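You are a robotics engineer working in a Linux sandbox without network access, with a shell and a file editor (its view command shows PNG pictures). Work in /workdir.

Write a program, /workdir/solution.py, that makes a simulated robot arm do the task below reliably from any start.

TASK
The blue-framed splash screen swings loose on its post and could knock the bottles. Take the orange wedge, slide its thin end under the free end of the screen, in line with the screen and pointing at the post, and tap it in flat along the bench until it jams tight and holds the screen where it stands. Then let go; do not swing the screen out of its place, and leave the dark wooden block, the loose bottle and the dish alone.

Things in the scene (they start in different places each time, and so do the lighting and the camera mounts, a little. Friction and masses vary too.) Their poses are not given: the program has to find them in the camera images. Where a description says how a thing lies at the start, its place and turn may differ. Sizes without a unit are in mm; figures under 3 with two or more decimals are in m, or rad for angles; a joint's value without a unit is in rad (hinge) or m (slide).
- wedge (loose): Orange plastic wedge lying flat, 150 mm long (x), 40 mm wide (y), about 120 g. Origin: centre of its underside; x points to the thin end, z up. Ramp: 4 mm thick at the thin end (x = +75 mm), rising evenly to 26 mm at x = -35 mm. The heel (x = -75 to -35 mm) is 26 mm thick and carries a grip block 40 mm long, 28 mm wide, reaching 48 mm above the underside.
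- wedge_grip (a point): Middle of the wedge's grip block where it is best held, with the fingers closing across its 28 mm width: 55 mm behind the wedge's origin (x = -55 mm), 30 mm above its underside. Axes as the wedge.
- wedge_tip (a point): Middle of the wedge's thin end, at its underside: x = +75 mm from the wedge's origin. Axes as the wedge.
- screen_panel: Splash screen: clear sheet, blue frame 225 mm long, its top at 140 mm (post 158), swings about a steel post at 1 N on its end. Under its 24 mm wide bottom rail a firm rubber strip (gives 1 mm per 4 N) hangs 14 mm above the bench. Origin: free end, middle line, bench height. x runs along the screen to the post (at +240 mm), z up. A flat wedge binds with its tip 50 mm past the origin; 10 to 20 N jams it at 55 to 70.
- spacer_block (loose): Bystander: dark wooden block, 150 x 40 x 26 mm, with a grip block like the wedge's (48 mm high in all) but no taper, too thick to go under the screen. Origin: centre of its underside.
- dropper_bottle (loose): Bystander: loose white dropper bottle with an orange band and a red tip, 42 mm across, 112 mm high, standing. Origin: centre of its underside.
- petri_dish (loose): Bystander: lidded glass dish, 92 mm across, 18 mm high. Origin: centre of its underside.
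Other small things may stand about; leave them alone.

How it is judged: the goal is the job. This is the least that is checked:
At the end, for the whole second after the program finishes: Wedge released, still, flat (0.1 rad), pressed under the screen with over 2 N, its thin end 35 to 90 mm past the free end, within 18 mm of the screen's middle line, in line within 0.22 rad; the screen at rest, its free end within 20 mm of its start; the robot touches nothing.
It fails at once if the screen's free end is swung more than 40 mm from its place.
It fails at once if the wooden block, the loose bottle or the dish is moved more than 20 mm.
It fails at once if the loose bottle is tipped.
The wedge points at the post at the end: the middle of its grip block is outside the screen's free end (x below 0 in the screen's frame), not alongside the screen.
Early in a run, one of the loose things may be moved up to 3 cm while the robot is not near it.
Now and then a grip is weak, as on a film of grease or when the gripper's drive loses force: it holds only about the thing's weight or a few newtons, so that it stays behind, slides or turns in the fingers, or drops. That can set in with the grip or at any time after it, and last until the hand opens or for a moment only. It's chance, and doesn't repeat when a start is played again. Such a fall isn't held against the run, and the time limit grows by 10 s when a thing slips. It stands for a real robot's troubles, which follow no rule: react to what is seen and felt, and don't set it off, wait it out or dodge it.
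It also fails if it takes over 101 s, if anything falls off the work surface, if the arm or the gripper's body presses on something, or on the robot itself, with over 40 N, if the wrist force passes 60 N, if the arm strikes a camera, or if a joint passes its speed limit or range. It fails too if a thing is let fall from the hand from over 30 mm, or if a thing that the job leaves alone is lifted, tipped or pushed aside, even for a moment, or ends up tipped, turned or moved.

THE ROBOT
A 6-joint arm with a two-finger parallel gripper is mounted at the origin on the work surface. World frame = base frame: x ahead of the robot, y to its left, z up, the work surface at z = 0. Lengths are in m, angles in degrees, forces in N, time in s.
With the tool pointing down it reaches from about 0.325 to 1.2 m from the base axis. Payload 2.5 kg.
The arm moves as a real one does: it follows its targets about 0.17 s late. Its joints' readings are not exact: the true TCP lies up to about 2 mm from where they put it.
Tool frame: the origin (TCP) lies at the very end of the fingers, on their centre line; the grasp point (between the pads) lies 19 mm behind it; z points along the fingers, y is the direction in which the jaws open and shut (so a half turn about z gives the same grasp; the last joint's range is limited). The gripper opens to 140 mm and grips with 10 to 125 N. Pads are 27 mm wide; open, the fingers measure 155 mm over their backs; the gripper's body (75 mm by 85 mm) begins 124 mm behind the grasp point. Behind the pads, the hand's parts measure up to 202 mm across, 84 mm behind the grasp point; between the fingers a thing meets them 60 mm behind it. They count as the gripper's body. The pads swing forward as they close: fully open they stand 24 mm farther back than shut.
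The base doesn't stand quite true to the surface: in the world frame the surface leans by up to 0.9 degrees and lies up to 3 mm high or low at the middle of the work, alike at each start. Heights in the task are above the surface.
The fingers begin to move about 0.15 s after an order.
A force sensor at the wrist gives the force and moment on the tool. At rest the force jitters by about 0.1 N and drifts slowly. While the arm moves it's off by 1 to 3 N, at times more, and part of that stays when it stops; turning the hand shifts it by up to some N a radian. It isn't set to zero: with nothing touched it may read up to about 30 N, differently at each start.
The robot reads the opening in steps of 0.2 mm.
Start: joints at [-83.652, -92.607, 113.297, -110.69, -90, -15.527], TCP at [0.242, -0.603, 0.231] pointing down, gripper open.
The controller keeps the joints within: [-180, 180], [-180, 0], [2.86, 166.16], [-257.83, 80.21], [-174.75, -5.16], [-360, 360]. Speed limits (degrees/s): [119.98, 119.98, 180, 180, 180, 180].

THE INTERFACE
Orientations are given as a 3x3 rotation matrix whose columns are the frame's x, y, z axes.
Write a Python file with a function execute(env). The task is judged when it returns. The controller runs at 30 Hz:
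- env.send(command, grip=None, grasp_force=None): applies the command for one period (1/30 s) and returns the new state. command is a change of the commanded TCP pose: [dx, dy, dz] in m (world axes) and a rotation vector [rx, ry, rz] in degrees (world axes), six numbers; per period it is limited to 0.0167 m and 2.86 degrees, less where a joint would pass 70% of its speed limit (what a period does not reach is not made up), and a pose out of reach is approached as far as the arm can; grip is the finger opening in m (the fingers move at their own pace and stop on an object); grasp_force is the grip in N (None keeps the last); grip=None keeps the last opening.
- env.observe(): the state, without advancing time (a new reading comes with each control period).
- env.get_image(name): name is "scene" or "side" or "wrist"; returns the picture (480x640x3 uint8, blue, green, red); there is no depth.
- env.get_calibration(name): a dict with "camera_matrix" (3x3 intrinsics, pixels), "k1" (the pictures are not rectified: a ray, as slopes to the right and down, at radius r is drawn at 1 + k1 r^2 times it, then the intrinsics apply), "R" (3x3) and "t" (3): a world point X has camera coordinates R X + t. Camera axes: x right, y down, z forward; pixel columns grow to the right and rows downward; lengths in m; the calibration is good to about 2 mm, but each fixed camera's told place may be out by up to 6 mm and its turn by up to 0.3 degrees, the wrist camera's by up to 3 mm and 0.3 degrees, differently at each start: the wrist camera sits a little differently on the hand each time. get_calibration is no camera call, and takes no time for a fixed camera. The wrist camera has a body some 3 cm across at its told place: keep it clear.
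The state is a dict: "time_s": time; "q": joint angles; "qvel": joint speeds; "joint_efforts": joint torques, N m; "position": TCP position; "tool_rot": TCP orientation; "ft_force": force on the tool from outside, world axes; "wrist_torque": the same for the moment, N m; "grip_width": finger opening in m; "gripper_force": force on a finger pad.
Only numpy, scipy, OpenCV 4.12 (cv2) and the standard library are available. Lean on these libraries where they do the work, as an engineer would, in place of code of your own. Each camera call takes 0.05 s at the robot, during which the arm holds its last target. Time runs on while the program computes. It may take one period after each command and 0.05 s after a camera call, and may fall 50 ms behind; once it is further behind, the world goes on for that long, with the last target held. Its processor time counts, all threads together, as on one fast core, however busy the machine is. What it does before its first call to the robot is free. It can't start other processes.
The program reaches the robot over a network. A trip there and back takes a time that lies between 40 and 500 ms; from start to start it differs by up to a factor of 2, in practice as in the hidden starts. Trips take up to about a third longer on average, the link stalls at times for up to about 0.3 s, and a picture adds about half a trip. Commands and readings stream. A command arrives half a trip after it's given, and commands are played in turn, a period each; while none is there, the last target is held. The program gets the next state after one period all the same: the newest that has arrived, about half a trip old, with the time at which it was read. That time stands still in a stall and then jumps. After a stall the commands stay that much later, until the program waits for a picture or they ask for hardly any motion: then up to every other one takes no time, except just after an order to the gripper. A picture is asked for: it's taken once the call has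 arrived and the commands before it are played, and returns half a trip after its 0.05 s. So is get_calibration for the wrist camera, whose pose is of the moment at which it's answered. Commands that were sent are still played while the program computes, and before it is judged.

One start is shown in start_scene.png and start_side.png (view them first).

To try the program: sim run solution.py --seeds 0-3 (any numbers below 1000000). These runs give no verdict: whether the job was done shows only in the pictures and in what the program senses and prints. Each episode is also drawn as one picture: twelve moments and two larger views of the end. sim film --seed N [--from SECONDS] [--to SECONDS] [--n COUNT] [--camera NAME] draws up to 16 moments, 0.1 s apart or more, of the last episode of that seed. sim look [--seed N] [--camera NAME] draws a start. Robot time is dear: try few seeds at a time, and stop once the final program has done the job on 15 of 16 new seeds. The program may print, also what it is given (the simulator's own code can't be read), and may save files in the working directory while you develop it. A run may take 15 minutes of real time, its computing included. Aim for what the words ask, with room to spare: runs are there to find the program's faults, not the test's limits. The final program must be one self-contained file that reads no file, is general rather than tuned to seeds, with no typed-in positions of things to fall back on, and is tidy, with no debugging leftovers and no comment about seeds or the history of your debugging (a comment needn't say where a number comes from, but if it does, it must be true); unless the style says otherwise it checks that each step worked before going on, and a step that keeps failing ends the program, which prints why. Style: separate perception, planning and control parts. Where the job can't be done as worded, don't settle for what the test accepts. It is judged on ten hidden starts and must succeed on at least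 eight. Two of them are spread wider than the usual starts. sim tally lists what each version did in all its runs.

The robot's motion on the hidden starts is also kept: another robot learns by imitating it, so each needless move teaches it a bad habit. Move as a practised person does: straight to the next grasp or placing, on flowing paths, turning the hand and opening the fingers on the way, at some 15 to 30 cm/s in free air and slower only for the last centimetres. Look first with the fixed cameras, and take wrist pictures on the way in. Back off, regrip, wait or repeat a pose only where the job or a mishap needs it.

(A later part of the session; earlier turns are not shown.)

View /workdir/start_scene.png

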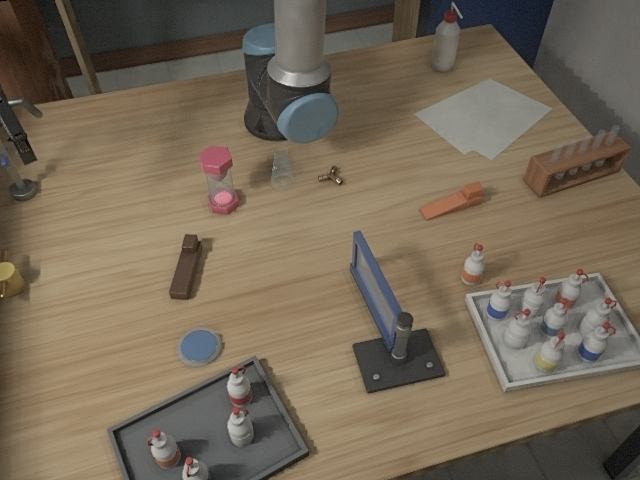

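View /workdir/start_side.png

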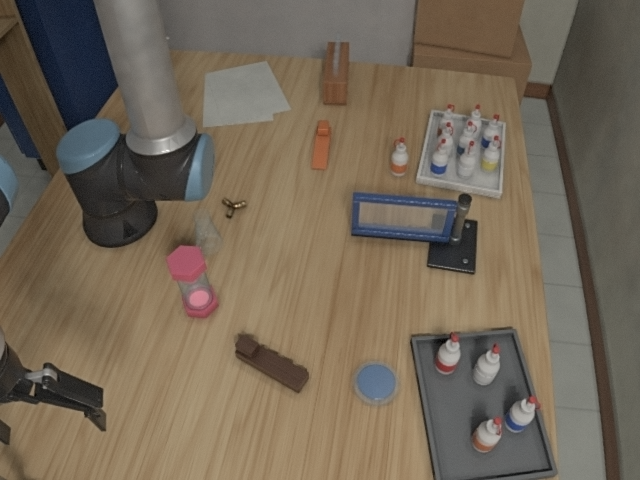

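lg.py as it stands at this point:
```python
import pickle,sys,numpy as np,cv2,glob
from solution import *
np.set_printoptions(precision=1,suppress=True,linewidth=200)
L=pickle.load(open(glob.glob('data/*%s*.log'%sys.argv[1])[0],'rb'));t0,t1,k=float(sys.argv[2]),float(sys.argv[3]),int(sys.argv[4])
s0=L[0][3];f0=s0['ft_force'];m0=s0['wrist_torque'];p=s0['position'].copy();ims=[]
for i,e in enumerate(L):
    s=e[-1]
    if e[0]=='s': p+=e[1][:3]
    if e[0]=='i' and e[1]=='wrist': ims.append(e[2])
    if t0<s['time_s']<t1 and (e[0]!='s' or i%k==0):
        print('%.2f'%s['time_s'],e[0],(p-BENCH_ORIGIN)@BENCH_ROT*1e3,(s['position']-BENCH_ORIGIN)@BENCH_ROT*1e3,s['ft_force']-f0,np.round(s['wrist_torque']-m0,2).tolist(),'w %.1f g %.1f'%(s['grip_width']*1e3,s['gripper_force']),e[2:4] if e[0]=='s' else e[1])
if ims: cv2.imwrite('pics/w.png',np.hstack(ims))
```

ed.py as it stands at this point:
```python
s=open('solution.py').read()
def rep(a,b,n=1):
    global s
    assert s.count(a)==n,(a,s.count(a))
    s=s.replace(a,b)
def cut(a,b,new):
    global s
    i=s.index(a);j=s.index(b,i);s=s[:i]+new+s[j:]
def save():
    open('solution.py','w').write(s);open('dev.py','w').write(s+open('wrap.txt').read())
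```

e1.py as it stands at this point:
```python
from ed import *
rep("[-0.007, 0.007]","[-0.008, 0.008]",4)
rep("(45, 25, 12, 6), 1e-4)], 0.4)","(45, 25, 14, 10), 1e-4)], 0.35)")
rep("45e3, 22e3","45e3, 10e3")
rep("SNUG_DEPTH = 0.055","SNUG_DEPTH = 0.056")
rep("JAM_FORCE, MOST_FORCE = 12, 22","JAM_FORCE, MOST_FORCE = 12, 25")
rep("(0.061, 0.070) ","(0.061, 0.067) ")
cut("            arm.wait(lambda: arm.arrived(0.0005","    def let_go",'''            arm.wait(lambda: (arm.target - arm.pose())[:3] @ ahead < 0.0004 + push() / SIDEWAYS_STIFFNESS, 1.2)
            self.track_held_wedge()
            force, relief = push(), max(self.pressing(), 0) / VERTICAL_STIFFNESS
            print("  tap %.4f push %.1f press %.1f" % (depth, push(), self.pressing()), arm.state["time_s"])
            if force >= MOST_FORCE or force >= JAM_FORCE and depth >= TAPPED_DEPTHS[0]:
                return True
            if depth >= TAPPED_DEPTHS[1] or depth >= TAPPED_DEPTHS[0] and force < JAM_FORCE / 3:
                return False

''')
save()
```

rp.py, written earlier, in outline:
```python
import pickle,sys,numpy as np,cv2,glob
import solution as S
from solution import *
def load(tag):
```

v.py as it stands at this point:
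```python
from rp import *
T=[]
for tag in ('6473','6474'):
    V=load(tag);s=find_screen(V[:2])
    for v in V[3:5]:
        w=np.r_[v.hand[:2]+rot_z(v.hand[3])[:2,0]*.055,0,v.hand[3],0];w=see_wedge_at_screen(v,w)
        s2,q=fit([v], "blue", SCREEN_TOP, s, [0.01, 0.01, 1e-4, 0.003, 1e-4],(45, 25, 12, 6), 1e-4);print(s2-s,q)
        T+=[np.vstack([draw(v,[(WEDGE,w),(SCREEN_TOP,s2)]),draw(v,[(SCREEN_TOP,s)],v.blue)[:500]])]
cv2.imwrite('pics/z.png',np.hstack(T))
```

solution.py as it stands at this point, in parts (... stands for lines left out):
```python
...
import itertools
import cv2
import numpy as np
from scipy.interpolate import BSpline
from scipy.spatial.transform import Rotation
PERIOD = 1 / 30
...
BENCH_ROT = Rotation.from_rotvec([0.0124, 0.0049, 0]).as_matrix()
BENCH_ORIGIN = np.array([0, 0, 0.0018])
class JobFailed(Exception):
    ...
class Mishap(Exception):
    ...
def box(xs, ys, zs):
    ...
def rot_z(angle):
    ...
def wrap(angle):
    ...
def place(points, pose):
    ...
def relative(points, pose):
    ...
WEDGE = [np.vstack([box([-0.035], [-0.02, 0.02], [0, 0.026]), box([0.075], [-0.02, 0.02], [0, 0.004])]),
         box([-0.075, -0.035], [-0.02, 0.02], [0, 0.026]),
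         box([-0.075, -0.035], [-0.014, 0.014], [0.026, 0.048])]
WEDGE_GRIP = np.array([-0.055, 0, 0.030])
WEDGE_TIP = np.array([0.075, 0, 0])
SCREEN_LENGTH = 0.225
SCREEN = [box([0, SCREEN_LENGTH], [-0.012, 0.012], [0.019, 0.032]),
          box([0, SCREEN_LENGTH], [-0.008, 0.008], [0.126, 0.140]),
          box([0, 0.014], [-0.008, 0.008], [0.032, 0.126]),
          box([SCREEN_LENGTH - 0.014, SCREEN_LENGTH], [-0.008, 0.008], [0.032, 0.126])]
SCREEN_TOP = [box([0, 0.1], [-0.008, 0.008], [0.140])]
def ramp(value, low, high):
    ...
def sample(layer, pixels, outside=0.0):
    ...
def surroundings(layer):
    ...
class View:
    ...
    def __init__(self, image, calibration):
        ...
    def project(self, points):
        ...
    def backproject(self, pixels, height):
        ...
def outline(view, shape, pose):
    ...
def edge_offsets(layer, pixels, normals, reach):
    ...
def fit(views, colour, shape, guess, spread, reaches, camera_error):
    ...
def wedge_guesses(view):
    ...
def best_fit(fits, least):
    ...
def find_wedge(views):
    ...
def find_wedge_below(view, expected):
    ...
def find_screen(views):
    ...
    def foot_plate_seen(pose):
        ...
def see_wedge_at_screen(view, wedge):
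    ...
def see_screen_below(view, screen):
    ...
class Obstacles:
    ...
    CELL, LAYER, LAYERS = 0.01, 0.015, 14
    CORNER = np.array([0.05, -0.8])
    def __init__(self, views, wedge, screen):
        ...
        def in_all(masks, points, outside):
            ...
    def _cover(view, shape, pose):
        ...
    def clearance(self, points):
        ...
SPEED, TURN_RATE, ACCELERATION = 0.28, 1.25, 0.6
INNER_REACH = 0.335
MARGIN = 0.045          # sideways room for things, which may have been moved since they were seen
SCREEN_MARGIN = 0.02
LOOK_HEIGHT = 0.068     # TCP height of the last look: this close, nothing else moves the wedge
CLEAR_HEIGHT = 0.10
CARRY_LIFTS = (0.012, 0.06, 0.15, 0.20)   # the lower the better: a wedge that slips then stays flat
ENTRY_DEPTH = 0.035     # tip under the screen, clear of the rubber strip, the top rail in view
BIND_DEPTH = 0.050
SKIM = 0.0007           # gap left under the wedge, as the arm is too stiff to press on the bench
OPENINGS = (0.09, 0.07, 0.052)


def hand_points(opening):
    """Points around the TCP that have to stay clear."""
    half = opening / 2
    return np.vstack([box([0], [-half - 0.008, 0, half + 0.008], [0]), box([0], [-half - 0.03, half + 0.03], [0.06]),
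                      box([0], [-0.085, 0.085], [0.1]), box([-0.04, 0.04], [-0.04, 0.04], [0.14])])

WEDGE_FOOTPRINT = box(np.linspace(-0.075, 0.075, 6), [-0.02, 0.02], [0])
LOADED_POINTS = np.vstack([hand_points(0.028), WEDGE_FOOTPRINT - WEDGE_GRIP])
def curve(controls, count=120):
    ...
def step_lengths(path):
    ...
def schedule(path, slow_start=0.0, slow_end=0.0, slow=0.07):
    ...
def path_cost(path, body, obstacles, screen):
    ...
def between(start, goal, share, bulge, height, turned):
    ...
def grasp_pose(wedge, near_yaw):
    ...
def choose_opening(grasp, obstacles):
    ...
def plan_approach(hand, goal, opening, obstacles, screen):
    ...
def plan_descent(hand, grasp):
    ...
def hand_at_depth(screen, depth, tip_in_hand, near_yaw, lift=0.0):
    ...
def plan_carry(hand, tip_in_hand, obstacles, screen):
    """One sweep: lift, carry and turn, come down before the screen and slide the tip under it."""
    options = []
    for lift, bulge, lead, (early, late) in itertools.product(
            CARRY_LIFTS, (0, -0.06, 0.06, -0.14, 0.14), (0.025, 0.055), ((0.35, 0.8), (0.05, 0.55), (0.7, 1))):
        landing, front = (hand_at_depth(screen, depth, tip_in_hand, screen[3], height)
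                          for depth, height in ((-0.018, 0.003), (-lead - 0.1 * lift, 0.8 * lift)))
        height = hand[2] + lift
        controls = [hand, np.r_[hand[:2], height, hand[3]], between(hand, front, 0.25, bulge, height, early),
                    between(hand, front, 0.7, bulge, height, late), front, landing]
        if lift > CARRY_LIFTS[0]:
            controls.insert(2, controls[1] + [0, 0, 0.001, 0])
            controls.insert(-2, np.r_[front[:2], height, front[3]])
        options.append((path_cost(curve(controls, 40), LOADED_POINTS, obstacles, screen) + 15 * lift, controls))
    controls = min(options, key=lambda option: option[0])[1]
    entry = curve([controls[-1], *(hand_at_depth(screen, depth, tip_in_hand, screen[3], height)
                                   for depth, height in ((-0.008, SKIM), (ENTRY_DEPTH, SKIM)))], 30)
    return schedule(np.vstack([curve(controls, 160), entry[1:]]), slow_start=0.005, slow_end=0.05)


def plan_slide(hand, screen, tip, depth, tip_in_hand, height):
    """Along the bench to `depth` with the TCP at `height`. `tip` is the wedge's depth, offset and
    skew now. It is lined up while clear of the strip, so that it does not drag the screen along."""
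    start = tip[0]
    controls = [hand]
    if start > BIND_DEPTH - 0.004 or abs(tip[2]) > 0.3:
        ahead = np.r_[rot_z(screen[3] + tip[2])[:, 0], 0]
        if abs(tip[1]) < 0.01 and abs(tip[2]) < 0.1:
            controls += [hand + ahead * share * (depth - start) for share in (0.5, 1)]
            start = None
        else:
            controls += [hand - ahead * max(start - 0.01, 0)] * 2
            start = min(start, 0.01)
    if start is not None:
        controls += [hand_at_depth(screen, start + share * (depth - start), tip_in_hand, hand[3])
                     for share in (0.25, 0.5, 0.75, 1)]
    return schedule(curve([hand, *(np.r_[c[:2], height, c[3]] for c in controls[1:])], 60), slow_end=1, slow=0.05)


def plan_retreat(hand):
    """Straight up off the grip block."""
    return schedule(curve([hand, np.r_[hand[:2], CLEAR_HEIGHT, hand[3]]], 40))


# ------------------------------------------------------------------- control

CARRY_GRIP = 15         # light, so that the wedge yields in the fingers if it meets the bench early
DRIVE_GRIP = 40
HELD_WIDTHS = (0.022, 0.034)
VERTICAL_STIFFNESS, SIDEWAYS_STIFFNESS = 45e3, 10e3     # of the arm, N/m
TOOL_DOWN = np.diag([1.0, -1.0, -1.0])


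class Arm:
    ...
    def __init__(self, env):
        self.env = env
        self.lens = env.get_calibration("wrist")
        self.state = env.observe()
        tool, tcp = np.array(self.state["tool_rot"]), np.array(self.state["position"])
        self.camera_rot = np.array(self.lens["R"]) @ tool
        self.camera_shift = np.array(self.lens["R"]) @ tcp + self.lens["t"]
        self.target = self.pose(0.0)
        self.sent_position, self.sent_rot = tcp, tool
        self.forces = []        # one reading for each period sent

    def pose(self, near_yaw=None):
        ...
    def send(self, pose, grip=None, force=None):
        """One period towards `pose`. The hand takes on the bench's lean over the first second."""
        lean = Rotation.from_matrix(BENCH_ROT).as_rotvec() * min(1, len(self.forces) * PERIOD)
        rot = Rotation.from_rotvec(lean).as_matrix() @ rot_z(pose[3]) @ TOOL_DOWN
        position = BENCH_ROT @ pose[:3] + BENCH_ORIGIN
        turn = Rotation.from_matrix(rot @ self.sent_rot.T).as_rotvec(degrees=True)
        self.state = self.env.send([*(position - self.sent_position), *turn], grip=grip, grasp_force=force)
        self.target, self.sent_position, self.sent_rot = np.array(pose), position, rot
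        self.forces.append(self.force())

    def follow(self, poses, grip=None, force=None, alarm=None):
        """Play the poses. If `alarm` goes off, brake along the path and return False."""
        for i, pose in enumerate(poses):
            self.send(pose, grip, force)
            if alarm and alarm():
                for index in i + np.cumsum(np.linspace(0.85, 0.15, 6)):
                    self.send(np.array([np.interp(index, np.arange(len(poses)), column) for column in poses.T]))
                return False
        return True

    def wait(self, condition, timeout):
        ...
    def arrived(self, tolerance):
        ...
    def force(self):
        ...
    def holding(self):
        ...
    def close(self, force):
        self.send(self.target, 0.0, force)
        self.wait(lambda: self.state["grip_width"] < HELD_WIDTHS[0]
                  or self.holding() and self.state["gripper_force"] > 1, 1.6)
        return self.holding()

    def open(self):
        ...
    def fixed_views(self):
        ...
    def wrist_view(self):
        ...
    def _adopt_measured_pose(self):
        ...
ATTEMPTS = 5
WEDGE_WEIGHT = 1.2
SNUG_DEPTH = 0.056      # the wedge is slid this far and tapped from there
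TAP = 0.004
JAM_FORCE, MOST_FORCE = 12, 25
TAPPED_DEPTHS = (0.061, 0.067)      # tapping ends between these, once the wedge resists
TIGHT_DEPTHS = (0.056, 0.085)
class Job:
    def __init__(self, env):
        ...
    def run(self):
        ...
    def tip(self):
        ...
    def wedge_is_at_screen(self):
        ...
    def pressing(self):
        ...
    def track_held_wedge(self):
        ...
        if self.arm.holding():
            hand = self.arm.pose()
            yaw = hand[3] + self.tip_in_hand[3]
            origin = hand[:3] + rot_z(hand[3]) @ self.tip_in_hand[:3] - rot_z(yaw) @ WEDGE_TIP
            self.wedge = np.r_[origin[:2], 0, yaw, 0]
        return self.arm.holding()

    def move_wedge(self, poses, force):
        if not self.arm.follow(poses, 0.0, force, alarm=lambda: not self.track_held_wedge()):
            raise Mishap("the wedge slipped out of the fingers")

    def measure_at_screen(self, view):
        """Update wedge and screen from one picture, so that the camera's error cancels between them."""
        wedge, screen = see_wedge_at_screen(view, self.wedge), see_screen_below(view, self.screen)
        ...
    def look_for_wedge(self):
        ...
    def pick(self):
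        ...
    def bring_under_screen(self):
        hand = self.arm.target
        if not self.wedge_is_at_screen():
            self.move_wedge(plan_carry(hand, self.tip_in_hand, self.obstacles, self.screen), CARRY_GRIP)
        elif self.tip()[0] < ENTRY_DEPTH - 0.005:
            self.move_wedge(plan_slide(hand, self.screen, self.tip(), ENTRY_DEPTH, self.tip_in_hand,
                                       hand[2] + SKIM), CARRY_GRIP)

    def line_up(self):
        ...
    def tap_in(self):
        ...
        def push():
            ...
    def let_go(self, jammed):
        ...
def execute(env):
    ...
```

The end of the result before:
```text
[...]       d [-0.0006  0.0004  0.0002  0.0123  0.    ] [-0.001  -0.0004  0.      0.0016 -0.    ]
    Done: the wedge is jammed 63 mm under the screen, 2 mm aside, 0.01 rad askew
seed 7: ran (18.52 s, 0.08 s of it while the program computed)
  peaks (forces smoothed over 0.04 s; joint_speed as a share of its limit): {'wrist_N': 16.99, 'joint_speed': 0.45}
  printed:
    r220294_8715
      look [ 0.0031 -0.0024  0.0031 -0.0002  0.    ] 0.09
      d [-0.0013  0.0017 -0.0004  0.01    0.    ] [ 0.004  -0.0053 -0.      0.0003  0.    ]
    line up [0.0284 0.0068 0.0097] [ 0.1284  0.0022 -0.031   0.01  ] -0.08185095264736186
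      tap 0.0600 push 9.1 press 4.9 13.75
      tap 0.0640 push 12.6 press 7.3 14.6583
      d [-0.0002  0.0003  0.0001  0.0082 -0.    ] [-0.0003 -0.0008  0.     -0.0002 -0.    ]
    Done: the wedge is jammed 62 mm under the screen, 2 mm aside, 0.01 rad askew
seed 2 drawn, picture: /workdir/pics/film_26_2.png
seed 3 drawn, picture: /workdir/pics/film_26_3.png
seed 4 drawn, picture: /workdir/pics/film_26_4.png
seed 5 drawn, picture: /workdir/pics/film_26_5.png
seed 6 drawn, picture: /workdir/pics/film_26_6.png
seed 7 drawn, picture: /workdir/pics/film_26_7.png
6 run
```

```bash
cd /workdir; python3 lg.py 7801 5 21 2; sim film --seed 2 --from 7.4 --to 9 --n 16 --camera wrist
```

View /workdir/pics/film_26_2.png

```text
5.02 s [ 446.  -313.8   60.7] [ 437.6 -316.6   68. ] [-0.2  0.8  0.1] [0.08, 0.2, -0.05] w 90.0 g 0.0 (None, None)
5.10 s [ 447.5 -313.3   52.9] [ 437.5 -316.6   68. ] [-0.1  0.6  0.2] [0.08, 0.19, -0.06] w 90.0 g 0.0 (None, None)
5.17 s [ 447.5 -313.3   45.4] [ 437.5 -316.6   68. ] [-0.1  0.6  0.1] [0.08, 0.2, -0.06] w 90.0 g 0.0 (None, None)
5.23 s [ 447.5 -313.3   40. ] [ 437.5 -316.6   68. ] [-0.1  0.7  0.2] [0.07, 0.2, -0.06] w 90.0 g 0.0 (None, None)
5.30 s [ 447.5 -313.3   35.3] [ 437.6 -316.6   68. ] [-0.2  0.7  0.1] [0.09, 0.2, -0.05] w 90.0 g 0.0 (None, None)
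5.37 s [ 447.5 -313.3   31.6] [ 437.7 -316.5   67.9] [-0.5  0.7  0.1] [0.07, 0.24, -0.05] w 90.0 g 0.0 (None, None)
5.43 s [ 447.5 -313.3   30.2] [ 438.7 -316.2   67.5] [-0.8  0.8  0.6] [0.07, 0.26, -0.05] w 90.0 g 0.0 (None, None)
5.50 s [ 447.5 -313.3   30. ] [ 440.8 -315.6   66.1] [-1.3  0.5  0.7] [0.07, 0.23, -0.07] w 90.0 g 0.0 (None, None)
5.57 s [ 447.5 -313.3   30. ] [ 443.6 -314.9   62.8] [-0.5  1.3  1.2] [0.1, 0.16, -0.06] w 90.0 g 0.0 (None, None)
5.63 s [ 447.5 -313.3   30. ] [ 445.6 -314.3   57.4] [-0.   1.   0.6] [0.08, 0.15, -0.05] w 90.0 g 0.0 (None, None)
5.72 s [ 447.5 -313.3   30. ] [ 446.8 -313.7   49.5] [0.6 0.3 0.3] [0.1, 0.17, -0.05] w 90.0 g 0.0 (None, None)
5.78 s [ 447.5 -313.3   30. ] [ 447.2 -313.4   43.6] [-0.1  0.6  0.2] [0.08, 0.18, -0.06] w 90.0 g 0.0 (None, None)
5.82 s [ 447.5 -313.3   30. ] [ 447.3 -313.4   41. ] [ 0.1  0.7 -0.7] [0.09, 0.19, -0.06] w 90.0 g 0.0 (None, None)
5.88 s [ 447.5 -313.3   30. ] [ 447.4 -313.3   37. ] [ 0.1 -0.2 -0.2] [0.09, 0.19, -0.05] w 90.0 g 0.0 (None, None)
5.94 s [ 447.5 -313.3   30. ] [ 447.4 -313.2   33.7] [-0.5  0.3 -0.6] [0.08, 0.18, -0.05] w 90.0 g 0.0 (None, None)
5.95 s [ 447.5 -313.3   30. ] [ 447.4 -313.2   33.4] [-0.4  0.6 -0.7] [0.08, 0.19, -0.06] w 90.0 g 0.0 (None, None)
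6.02 s [ 447.5 -313.3   30. ] [ 447.4 -313.1   31.6] [-0.2  0.7 -0.3] [0.09, 0.2, -0.06] w 90.0 g 0.0 (None, None)
6.18 s [ 447.5 -313.3   30. ] [ 447.5 -313.2   30.2] [-0.2  0.8 -0.1] [0.08, 0.2, -0.06] w 67.8 g 0.0 (None, None)
6.22 s [ 447.5 -313.3   30. ] [ 447.5 -313.2   30.1] [-0.1  0.7  0. ] [0.09, 0.19, -0.06] w 57.2 g 0.0 (None, None)
6.29 s [ 447.5 -313.3   30. ] [ 447.5 -313.3   30.1] [-0.2  0.7  0.1] [0.08, 0.19, -0.06] w 40.5 g 0.0 (None, None)
6.35 s [ 447.5 -313.3   30. ] [ 447.5 -313.3   30.1] [-2.5  3.8 18. ] [1.05, 1.21, -0.06] w 27.3 g 17.3 (None, None)
6.42 s [ 447.5 -313.2   30.6] [ 447.6 -313.4   30.1] [-0.1  0.3  1.6] [0.02, 0.19, -0.07] w 27.3 g 15.8 (0.0, 15)
6.51 s [ 447.9 -312.2   32.9] [ 447.6 -313.4   30.1] [-0.4  0.5  1.9] [0.1, 0.26, -0.06] w 27.3 g 15.8 (0.0, 15)
6.58 s [ 449.  -308.5   35.9] [ 447.6 -313.4   30.1] [-0.3  0.4  1.8] [0.1, 0.26, -0.06] w 27.3 g 15.8 (0.0, 15)
6.64 s [ 451.1 -301.7   38.4] [ 447.6 -313.4   30.1] [-0.3  0.5  1.9] [0.1, 0.26, -0.06] w 27.3 g 15.8 (0.0, 15)
6.72 s [ 454.1 -292.1   40.1] [ 447.6 -313.4   30.2] [-0.3  0.6  1.9] [0.11, 0.27, -0.05] w 27.3 g 15.8 (0.0, 15)
6.78 s [ 457.9 -279.8   41.2] [ 447.6 -313.4   30.1] [-0.4  0.4  1.8] [0.11, 0.28, -0.07] w 27.3 g 15.8 (0.0, 15)
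6.82 s [ 462.4 -265.    41.8] [ 447.6 -313.4   30.1] [-0.3  0.6  1.9] [0.11, 0.28, -0.07] w 27.3 g 15.8 (0.0, 15)
6.88 s [ 467.7 -248.    42. ] [ 447.6 -313.4   30.1] [-0.   0.3  1.1] [0.0, 0.18, -0.06] w 27.3 g 15.8 (0.0, 15)
6.94 s [ 473.2 -230.3   42. ] [ 447.5 -313.3   30.2] [-0.1  0.6 -1. ] [0.07, 0.2, -0.07] w 27.3 g 15.6 (0.0, 15)
7.01 s [ 478.7 -212.5   42. ] [ 447.5 -312.8   30.9] [-0.1  0.2 -1.3] [0.01, 0.24, -0.06] w 27.3 g 15.6 (0.0, 15)
7.06 s [ 484.2 -194.8   42. ] [ 447.8 -311.9   32.1] [-0.3  0.  -1.3] [-0.03, 0.24, -0.05] w 27.3 g 15.6 (0.0, 15)
7.12 s [ 489.7 -177.    41.9] [ 448.7 -309.2   34.3] [ 0.4 -0.3 -0.8] [-0.07, 0.26, -0.06] w 27.3 g 15.6 (0.0, 15)
7.23 s [ 495.2 -159.2   41.9] [ 451.8 -299.6   37.9] [-0.6 -0.4 -0.2] [-0.09, 0.27, -0.05] w 27.3 g 15.6 (0.0, 15)
7.31 s [ 500.7 -141.4   41.8] [ 455.3 -288.9   39.7] [-0.5 -0.7 -0.4] [-0.09, 0.26, -0.06] w 27.3 g 15.6 (0.0, 15)
7.38 s [ 506.2 -123.6   41.6] [ 459.2 -276.6   40.7] [-1.1 -0.1  0. ] [-0.07, 0.25, -0.06] w 27.3 g 15.6 (0.0, 15)
7.44 s [ 511.8 -105.8   41.4] [ 463.8 -262.    41.4] [-0.3 -1.1 -0.5] [-0.02, 0.23, -0.06] w 27.3 g 15.6 (0.0, 15)
7.51 s [517.3 -88.   41.1] [ 468.8 -246.    41.7] [ 1.8  2.  -1.4] [0.34, 0.1, -0.05] w 27.3 g 15.6 (0.0, 15)
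7.58 s [522.9 -70.3  40.7] [ 473.3 -231.3   41.8] [ 0.7 -0.4  0. ] [0.02, 0.22, -0.05] w 27.3 g 15.6 (0.0, 15)
7.64 s [528.3 -54.   40.1] [ 478.1 -215.9   41.9] [ 0.2 -0.5 -0.2] [0.02, 0.21, -0.05] w 27.3 g 15.6 (0.0, 15)
7.70 s [533.3 -40.1  39.3] [ 482.7 -201.5   41.9] [-0.2  0.7 -1.3] [0.06, 0.19, -0.05] w 27.3 g 15.6 (0.0, 15)
7.77 s [537.8 -29.   38.2] [ 488.  -184.4   41.9] [-1.6  0.8 -1.5] [0.07, 0.18, -0.04] w 27.3 g 15.6 (0.0, 15)
7.83 s [541.9 -20.7  36.8] [ 492.7 -169.1   41.8] [-1.5 -1.   0. ] [0.07, 0.17, -0.05] w 27.3 g 15.6 (0.0, 15)
7.89 s [545.6 -15.6  34.9] [ 498.2 -151.6   41.8] [-1.1 -0.3 -0.3] [0.19, 0.14, -0.05] w 27.3 g 15.6 (0.0, 15)
7.97 s [548.9 -14.   33.1] [ 504.  -132.5   41.6] [-0.7 -0.5 -0.5] [0.07, 0.18, -0.04] w 27.3 g 15.6 (0.0, 15)
8.03 s [553.  -14.1  32.3] [ 509.4 -115.4   41.5] [-0.8  0.8 -0.3] [0.08, 0.17, -0.05] w 27.3 g 15.6 (0.0, 15)
8.10 s [557.6 -14.3  31.8] [514.8 -98.   41.2] [1.2 0.4 1.4] [0.1, 0.16, -0.04] w 27.3 g 15.6 (0.0, 15)
8.17 s [562.3 -14.5  31.5] [520.3 -80.8  40.8] [ 0.3 -0.4 -0.6] [0.16, 0.14, -0.04] w 27.3 g 15.6 (0.0, 15)
8.18 s [566.9 -14.7  31.3] [521.  -78.7  40.8] [-0.   0.4 -0.4] [0.16, 0.15, -0.04] w 27.3 g 15.6 (0.0, 15)
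8.24 s [571.6 -14.9  31.1] [526.2 -62.6  40.2] [ 0.2  1.6 -1.2] [0.21, 0.12, -0.04] w 27.3 g 15.6 (0.0, 15)
8.32 s [576.2 -15.1  31. ] [531.8 -46.6  39.4] [-0.6  1.  -0.6] [0.09, 0.26, -0.05] w 27.3 g 15.0 (0.0, 15)
8.38 s [580.9 -15.3  30.9] [536.2 -35.   38.3] [ 0.4  1.5 -0.5] [0.25, 0.13, -0.05] w 27.7 g 7.1 (0.0, 15)
8.51 s [585.6 -15.5  30.8] [543.9 -20.8  35.7] [-0.8  0.7  2.3] [0.12, 0.09, -0.09] w 26.8 g 20.4 (0.0, 15)
8.57 s [590.2 -15.7  30.7] [547.4 -17.9  34.8] [-7.8 -0.9 29.6] [-0.37, 2.98, -0.09] w 26.8 g 22.8 (0.0, 15)
8.63 s [594.8 -15.9  30.7] [552.3 -16.5  34.6] [-13.   -1.2  43.6] [-0.26, 4.79, -0.07] w 26.8 g 24.1 (0.0, 15)
8.72 s [598.6 -16.1  30.7] [558.4 -16.   34.5] [-15.2  -0.8  49.7] [-0.25, 5.58, -0.06] w 26.8 g 24.6 (0.0, 15)
picture: /workdir/pics/part_2_2.png
```

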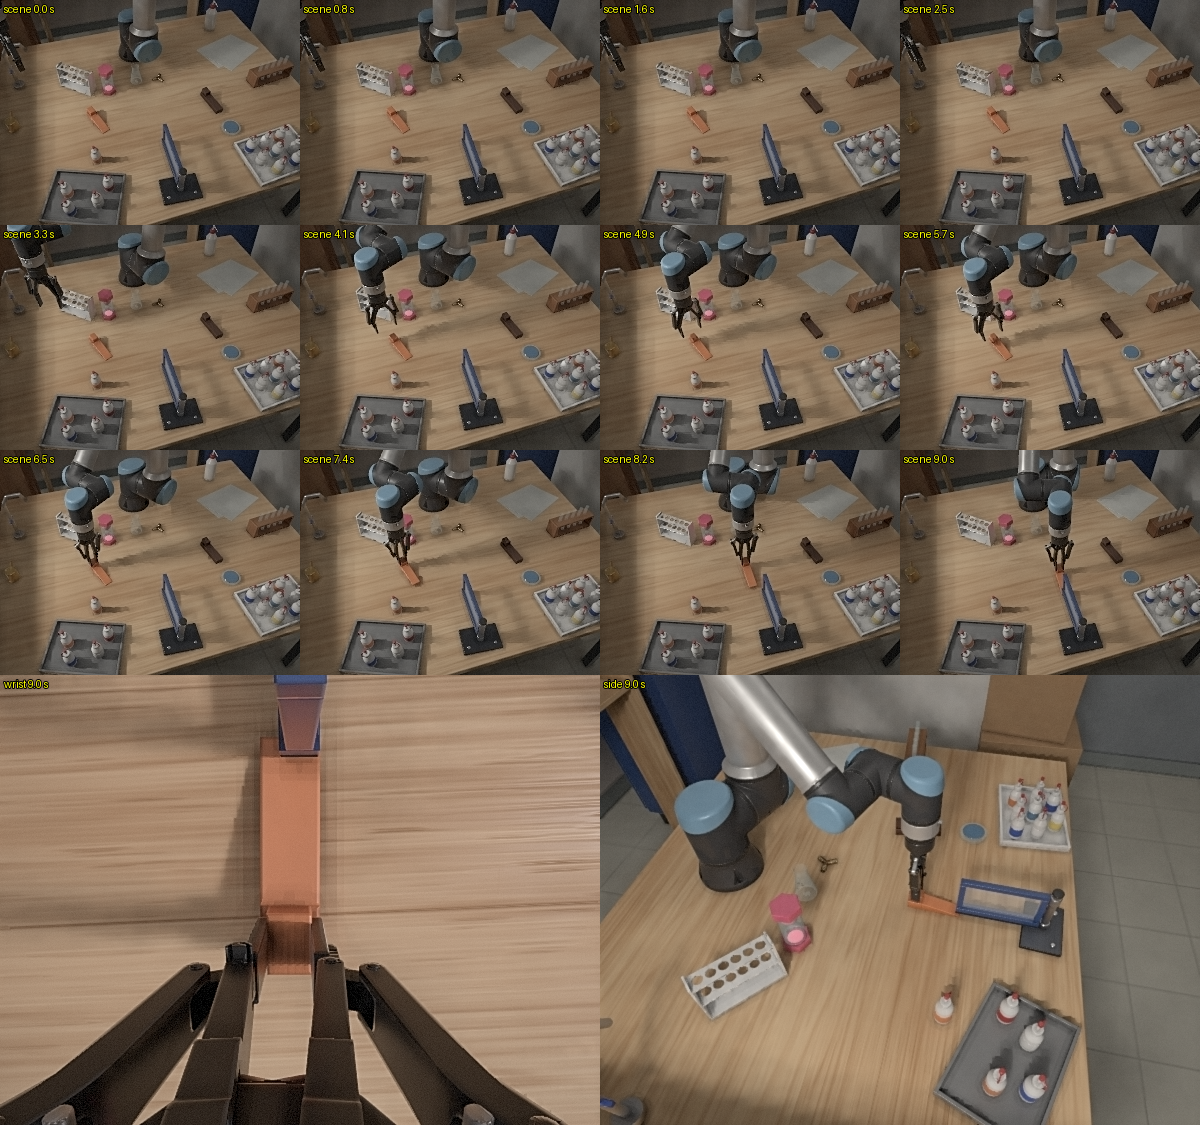

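```bash
cd /workdir; cat solution.py > probe3.py; cat >> probe3.py <<'E'

def execute(env):
    np.set_printoptions(precision=2, suppress=True, linewidth=200)
    j=Job(env);j.pick();a=j.arm;g=a.target.copy()
    def hold(n,grip=None,force=None):
        for _ in range(n): a.send(a.target,grip,force)
    def show(t): print(t,'z %.2f w %.2f g %.1f'%(a.pose()[2]*1e3,a.state['grip_width']*1e3,a.state['gripper_force']),'press %.1f'%j.pressing(),a.state['wrist_torque'])
    a.follow(schedule(curve([g,g+[0,0,.006,0]],10)));hold(15);show('15N')
    w=a.state['grip_width']
    hold(20,0.0,10);show('10N')
    for d in (0,.2,.4,.5,.6):
        hold(18,w+d*1e-3,15);show('+%.1f'%d)
    hold(18,w+.4e-3,15);show('+.4')
    a.follow(schedule(curve([a.target,g+[0,0,.0005,0]],10)));hold(15);show('down')
    for k in range(6):
        a.send(a.target-[0,0,.0005,0]);hold(20);show('press %d'%k)
        if j.pressing()>28:break
E
sim run probe3.py --seeds 6
```

```text
seed 6: ran (18.37 s, 0.14 s of it while the program computed)
  peaks (forces smoothed over 0.04 s; joint_speed as a share of its limit): {'wrist_N': 11.07, 'joint_speed': 0.37}
  printed:
      look [-0. -0.  0.  0.  0.] 0.09
    15N z 33.54 w 27.25 g 15.8 press 0.5 [0.3  0.06 0.13]
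    10N z 35.87 w 27.25 g 15.8 press -0.2 [0.29 0.06 0.13]
    +0.0 z 35.90 w 27.25 g 15.8 press -0.1 [0.3  0.06 0.12]
    +0.2 z 35.90 w 27.25 g 13.0 press -0.2 [0.29 0.06 0.12]
    +0.4 z 35.90 w 27.48 g 9.9 press -0.1 [0.29 0.05 0.12]
    +0.5 z 35.91 w 27.71 g 7.0 press -0.2 [0.29 0.06 0.12]
    +0.6 z 35.90 w 27.71 g 5.6 press -0.1 [0.29 0.06 0.12]
    +.4 z 35.90 w 27.94 g 2.4 press -0.2 [0.3  0.06 0.12]
    down z 34.11 w 27.71 g 4.0 press 1.0 [0.28 0.08 0.13]
    press 0 z 30.29 w 27.71 g 4.6 press 6.9 [0.62 0.48 0.09]
    press 1 z 30.11 w 27.71 g 4.9 press 9.9 [0.83 0.63 0.08]
    press 2 z 29.55 w 27.71 g 5.0 press 10.2 [0.85 0.54 0.1 ]
    press 3 z 29.26 w 27.71 g 5.0 press 10.2 [0.85 0.51 0.1 ]
    press 4 z 28.54 w 27.71 g 5.1 press 10.3 [0.88 0.52 0.08]
    press 5 z 28.09 w 27.71 g 5.1 press 10.6 [0.86 0.5  0.09]
seed 6 drawn, picture: /workdir/pics/film_27_6.png
1 run
```

```bash
cd /workdir; cat > e1.py <<'E'
from ed import *
cut("    for lift, bulge, lead","def plan_slide",'''    for lift, bulge, lead, (early, late) in itertools.product(
            CARRY_LIFTS, (0, -0.06, 0.06, -0.14, 0.14), (0.025, 0.055), ((0.35, 0.8), (0.05, 0.55), (0.7, 1))):
        landing, front = (hand_at_depth(screen, depth, tip_in_hand, screen[3], height)
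                          for depth, height in ((-0.018, 0.003), (-lead - 0.1 * lift, min(lift, 0.03))))
        height = hand[2] + lift
        controls = [hand, np.r_[hand[:2], height, hand[3]], between(hand, front, 0.25, bulge, height, early),
                    between(hand, front, 0.7, bulge, height, late), front, landing]
        if lift > CARRY_LIFTS[0]:
            controls.insert(2, controls[1])
            controls.insert(-2, np.r_[front[:2], height, front[3]])
        options.append((path_cost(curve(controls, 40), LOADED_POINTS, obstacles, screen) + 15 * lift, controls))
    controls = min(options, key=lambda option: option[0])[1]
    entry = curve([controls[-1], *(hand_at_depth(screen, depth, tip_in_hand, screen[3], SKIM)
                                   for depth in (-0.008, ENTRY_DEPTH))], 30)
    return schedule(np.vstack([curve(controls, 160), entry[1:]]), slow_start=0.004, slow_end=0.06)


def plan_carry_grip(poses):
    """The finger opening for each pose of a carry: shut, then eased in time for the way down.
    A wedge that has sunk in the fingers then yields to the bench instead of being crushed on it."""
    heights = poses[:, 2]
    coming_down = np.flatnonzero(heights >= min(heights.max() - 0.0005, WEDGE_GRIP[2] + 0.02))[-1]
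    return np.where(np.arange(len(poses)) < coming_down - 0.25 / PERIOD, SHUT, EASED)


''')
rep("OPENINGS = (0.09, 0.07, 0.052)\n","OPENINGS = (0.09, 0.07, 0.052)\nSHUT, EASED = 0.0, 0.0276               # eased, the pads press on the 28 mm grip block with about 6 N\n")
rep('''CARRY_GRIP = 15         # light, so that the wedge yields in the fingers if it meets the bench early
DRIVE_GRIP = 40''',"CARRY_GRIP, DRIVE_GRIP = 15, 40")
rep('''        self.forces = [] ''','''        self.grip_order = None
        self.forces = [] ''')
rep('''        self.state = self.env.send(''','''        if grip is None or (grip, force) == self.grip_order:
            grip = force = None
        else:
            self.grip_order = (grip, force)
        self.state = self.env.send(''')
rep('''    def follow(self, poses, grip=None, force=None, alarm=None):
        """Play the poses. If `alarm` goes off, brake along the path and return False."""
        for i, pose in enumerate(poses):
            self.send(pose, grip, force)''','''    def follow(self, poses, grips=None, force=None, alarm=None):
        """Play the poses, with one finger opening for all or one for each.
        If `alarm` goes off, brake along the path and return False."""
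        for i, (pose, grip) in enumerate(zip(poses, np.broadcast_to(grips, len(poses)).tolist())):
            self.send(pose, grip, force)''')
rep("self.send(self.target, 0.0, force)","self.send(self.target, SHUT, force)")
rep('''    def move_wedge(self, poses, force):
        if not self.arm.follow(poses, 0.0, force,''','''    def move_wedge(self, poses, force, grips=SHUT):
        if not self.arm.follow(poses, grips, force,''')
rep('''            self.move_wedge(plan_carry(hand, self.tip_in_hand, self.obstacles, self.screen), CARRY_GRIP)''','''            poses = plan_carry(hand, self.tip_in_hand, self.obstacles, self.screen)
            self.move_wedge(poses, CARRY_GRIP, plan_carry_grip(poses))''')
w=open('wrap.txt').read()
w=w.replace("    class W:\n        def send(s, c, grip=None, grasp_force=None):\n",'''    class W:
        n = None; last = None; over = False; done = False
        def send(s, c, grip=None, grasp_force=None):
            if grip is not None: s.last = grip
            if FAULT and not s.done:
                kind, at = FAULT
                if s.n is None and grip == 0 and (at >= 0 or grasp_force == 40): s.n = 0
                if s.n is not None:
                    s.n += 1; t = s.n / 30 - max(at, 0)
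                    if t > 0:
                        if s.last > .04 or kind != 'loose' and t > .45: s.done = True; grip = s.last
                        else: grip = .075 if kind == 'drop' else .0283
''').replace("            if len(log) % 150 == 0: pass\n","").replace("_execute = execute","FAULT = None\n_execute = execute")
open('wrap.txt','w').write(w)
save()
E
python3 e1.py; cat > fault.sh <<'E'
sed "s/^FAULT = None/FAULT = ('$1', $2)/" dev.py > f_$1_$3.py; echo "== $1 $2"; sim run f_$1_$3.py --seeds $3 | grep -v -e drawn -e ' run$'
E
sh fault.sh moment 2.0 2; sh fault.sh loose 1.5 8; sh fault.sh loose -1 9; sh fault.sh drop 1.8 10
```

```text
== moment 2.0
seed 2: ran (15.87 s, 0.11 s of it while the program computed)
  peaks (forces smoothed over 0.04 s; joint_speed as a share of its limit): {'wrist_N': 27.79, 'joint_speed': 0.29}
  printed:
    r220633_13738
      look [ 0.0102  0.0028  0.001  -0.0106 -0.    ] 0.09
      d [-0.0055 -0.0003 -0.0002 -0.0058  0.    ] [-0.0059 -0.0088 -0.      0.0008  0.    ]
    line up [ 0.0354  0.0079 -0.0065] [ 0.1245 -0.0009 -0.0315 -0.0058] 13.122535173351046
      tap 0.0600 push 12.5 press 19.3 11.1917
      tap 0.0640 push 14.8 press 18.0 12.05
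      d [ 0.0001  0.0003 -0.      0.0042 -0.    ] [-0.0008 -0.0007  0.      0.0001 -0.    ]
    Done: the wedge is jammed 63 mm under the screen, 1 mm aside, 0.00 rad askew
== loose 1.5
seed 8: ran (26.66 s, 0.09 s of it while the program computed)
  peaks (forces smoothed over 0.04 s; joint_speed as a share of its limit): {'wrist_N': 19.49, 'joint_speed': 0.35}
  printed:
    r220653_14398
      look [0.0109 0.0087 0.0015 0.0013 0.    ] 0.09
      d None [ 0.0013 -0.0005  0.      0.0003 -0.    ]
    line up [ 0.0336  0.0008 -0.0003] [ 0.13   -0.     -0.0307  0.    ] 1.3760051171687753
    Mishap: the wedge has shifted in the fingers
      d None [-0.0011 -0.0003  0.      0.0003 -0.    ]
      look [-0.0363  0.2215 -0.      0.9398  0.    ] 0.09
      d [-0.0013  0.0004  0.0002 -0.0065 -0.    ] [ 0.0008  0.      0.      0.0002 -0.    ]
    line up [ 0.0328  0.0003 -0.0067] [ 0.1288  0.0002 -0.0304 -0.0065] -0.13473010456452883
      tap 0.0600 push 8.4 press 1.5 21.6333
      tap 0.0640 push 11.7 press 5.5 22.4
      tap 0.0680 push 15.0 press 7.8 23.1583
      d [ 0.0002  0.0001  0.      0.0048 -0.    ] [-0.0009  0.0001  0.     -0.     -0.    ]
    Done: the wedge is jammed 67 mm under the screen, 0 mm aside, 0.00 rad askew
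== loose -1
seed 9: ran (24.22 s, 0.08 s of it while the program computed)
  peaks (forces smoothed over 0.04 s; joint_speed as a share of its limit): {'wrist_N': 16.22, 'joint_speed': 0.42}
  printed:
    r220684_15398
      look [ 0.0216  0.005   0.0015 -0.0035 -0.    ] 0.09
      d [ 0.0001 -0.0009  0.0008  0.0175 -0.    ] [ 0.0057 -0.0088  0.      0.0001  0.    ]
    line up [0.0305 0.0099 0.0173] [ 0.13    0.0004 -0.0299  0.0175] 0.6155134483882279
      tap 0.0600 push 0.2 press 1.3 13.025
      tap 0.0640 push 0.3 press 1.1 13.8167
      d [-0.0131 -0.0021  0.0002 -0.0189 -0.    ] [ 0.0001 -0.0007  0.      0.0003 -0.    ]
    Mishap: the wedge is not home: 50 mm under the screen, -1 mm aside, -0.02 rad askew
      d [-0.0001 -0.0013  0.0007  0.0099 -0.    ] [-0.0008 -0.0002  0.0001  0.0001 -0.    ]
    line up [ 0.0511 -0.0014 -0.0095] [ 0.1297 -0.0005 -0.0295  0.0099] 9.686060990909473
      tap 0.0600 push 7.0 press 0.0 19.0833
      tap 0.0640 push 8.6 press 0.9 19.9083
      tap 0.0680 push 12.1 press 4.5 20.7167
      d [-0.0007 -0.0003  0.0002 -0.0152 -0.    ] [ 0.0005  0.0004  0.     -0.0005 -0.    ]
    Done: the wedge is jammed 65 mm under the screen, -2 mm aside, -0.02 rad askew
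== drop 1.8
seed 10: ran (21.99 s, 0.07 s of it while the program computed)
  peaks (forces smoothed over 0.04 s; joint_speed as a share of its limit): {'wrist_N': 17.5, 'joint_speed': 0.4}
  printed:
    r220716_16335
      look [ 0.0089 -0.0259  0.0001  0.0054  0.    ] 0.09
    Mishap: the wedge slipped out of the fingers
      look [ 0.0057 -0.0034 -0.0001  0.0636  0.    ] 0.09
      d [-0.0002  0.0014 -0.0001 -0.0137  0.    ] [-0.0004 -0.0094 -0.      0.0003  0.    ]
    line up [ 0.0342  0.0098 -0.0142] [ 0.1297  0.0003 -0.0307 -0.0137] 0.24976005455457528
      tap 0.0600 push 7.8 press 1.7 17.0417
      tap 0.0640 push 10.5 press 4.3 17.825
      tap 0.0680 push 14.0 press 6.9 18.5667
      d [-0.0005  0.0003  0.0001  0.0043  0.    ] [ 0.0002 -0.0005  0.      0.0003 -0.    ]
    Done: the wedge is jammed 65 mm under the screen, 1 mm aside, 0.00 rad askew
```

```bash
cd /workdir; cat > v.py <<'E'
from rp import *
R=[]
for tag in ('6473','6474','7807','7806','7805','8337','8715','13738','14398','15398','16335'):
    V=load(tag);s=find_screen(V[:2]);t=see_screen_below(V[-1],s)
    t2,q=fit([V[-1]], "blue", SCREEN_TOP, t, [0.01, 0.01, 1e-4, 0.1, 1e-4],(14,10), 1e-4)
    R.append((V,s,t2))
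def model(lo=.019,hi=.032,top=.126,up=.014,w=.008,L=.225):
    return [box([0,L],[-.012,.012],[lo,hi]),box([0,L],[-w,w],[top,.14]),box([0,up],[-w,w],[hi,top]),box([L-up,L],[-w,w],[hi,top])]
def ev(name,M,ce=.005):
    E=[];Q=[]
    for V,s,t in R:
        p,q=fit(V[:2],"blue",M,s,[0.03, 0.03, 0.002, 0.3, 1e-4], (7, 5, 4, 3), ce)
        E.append(np.r_[relative(p[:3],t)[:2]*1e3,(p[3]-t[3])*57.3]);Q.append(q)
    E=np.array(E);print(name,E.mean(0).round(1),E.std(0).round(1),np.abs(E).max(0).round(1),np.round([np.mean(Q),min(Q)],2))
ev('base',model())
for lo in(.014,.017,.022):ev('lo%g'%lo,model(lo=lo))
for hi in(.026,.029,.036):ev('hi%g'%hi,model(hi=hi))
for top in(.122,.13):ev('top%g'%top,model(top=top))
solid=lambda lo,hi:[box([0,.225],[-.012,.012],[lo,hi]),box([0,.225],[-.008,.008],[hi,.14])]
for lo in(.014,.017,.019,.022):ev('solid%g'%lo,solid(lo,.03))
E
python3 v.py
```

```text
base [-0.9  5.5 -0.2] [3.7 3.4 0.4] [ 6.1 10.3  0.8] [0.82 0.75]
lo0.014 [-1.2  7.  -0.3] [3.8 3.3 0.4] [ 6.5 11.8  0.9] [0.79 0.7 ]
lo0.017 [-1.   6.4 -0.3] [3.7 3.3 0.4] [ 6.1 11.1  0.9] [0.81 0.75]
lo0.022 [-0.6  4.1 -0.1] [3.6 3.4 0.4] [6.2 9.  0.7] [0.82 0.74]
hi0.026 [-1.1  5.7 -0.2] [3.6 3.2 0.4] [ 6.  10.7  0.8] [0.81 0.75]
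hi0.029 [-0.9  5.7 -0.2] [3.6 3.3 0.4] [ 6.2 10.6  0.8] [0.82 0.75]
hi0.036 [-0.7  5.2 -0.2] [3.6 3.3 0.4] [ 6.3 10.   0.8] [0.81 0.74]
top0.122 [-0.8  5.7 -0.3] [3.6 3.4 0.4] [ 6.2 10.8  0.9] [0.76 0.68]
top0.13 [-0.9  5.3 -0.1] [3.7 3.3 0.4] [ 6.1 10.1  0.9] [0.83 0.76]
solid0.014 [-1.1  8.  -1. ] [3.8 3.2 0.6] [ 6.9 12.8  1.7] [0.76 0.69]
solid0.017 [-0.7  6.7 -0.7] [3.7 3.2 0.5] [ 6.6 11.5  1.4] [0.82 0.76]
solid0.019 [-0.5  5.6 -0.5] [3.8 3.2 0.4] [ 6.7 10.6  1.2] [0.85 0.79]
solid0.022 [-0.2  3.9 -0.3] [3.7 3.3 0.4] [6.6 9.2 1. ] [0.86 0.8 ]
```

```bash
cd /workdir; sed -i '/^ev(/,$d' v.py; cat >> v.py <<'E'
for lo in(.022,.024,.026,.028):
  for hi in (.032,.036): ev('lo%g hi%g'%(lo,hi),model(lo=lo,hi=hi,top=.128))
E
python3 v.py
```

```text
lo0.022 hi0.032 [-0.6  4.  -0. ] [3.6 3.4 0.4] [6.2 8.7 0.7] [0.83 0.74]
lo0.022 hi0.036 [-0.4  3.7 -0.1] [3.7 3.5 0.4] [6.4 8.6 0.7] [0.82 0.71]
lo0.024 hi0.032 [-0.5  3.2  0.1] [3.6 3.4 0.4] [6.2 7.8 0.8] [0.83 0.72]
lo0.024 hi0.036 [-0.3  2.8  0. ] [3.6 3.6 0.4] [6.5 7.8 0.8] [0.83 0.71]
lo0.026 hi0.032 [-0.8  2.6  0.2] [3.6 3.6 0.4] [5.5 7.2 0.9] [0.8  0.71]
lo0.026 hi0.036 [-0.2  2.1  0.1] [3.6 3.7 0.4] [6.4 7.1 0.9] [0.82 0.71]
lo0.028 hi0.032 [-0.7  2.2  0.3] [3.5 3.8 0.4] [5.5 6.9 1. ] [0.75 0.66]
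lo0.028 hi0.036 [-0.2  1.7  0.2] [3.6 3.9 0.5] [6.3 6.7 1. ] [0.78 0.72]
```

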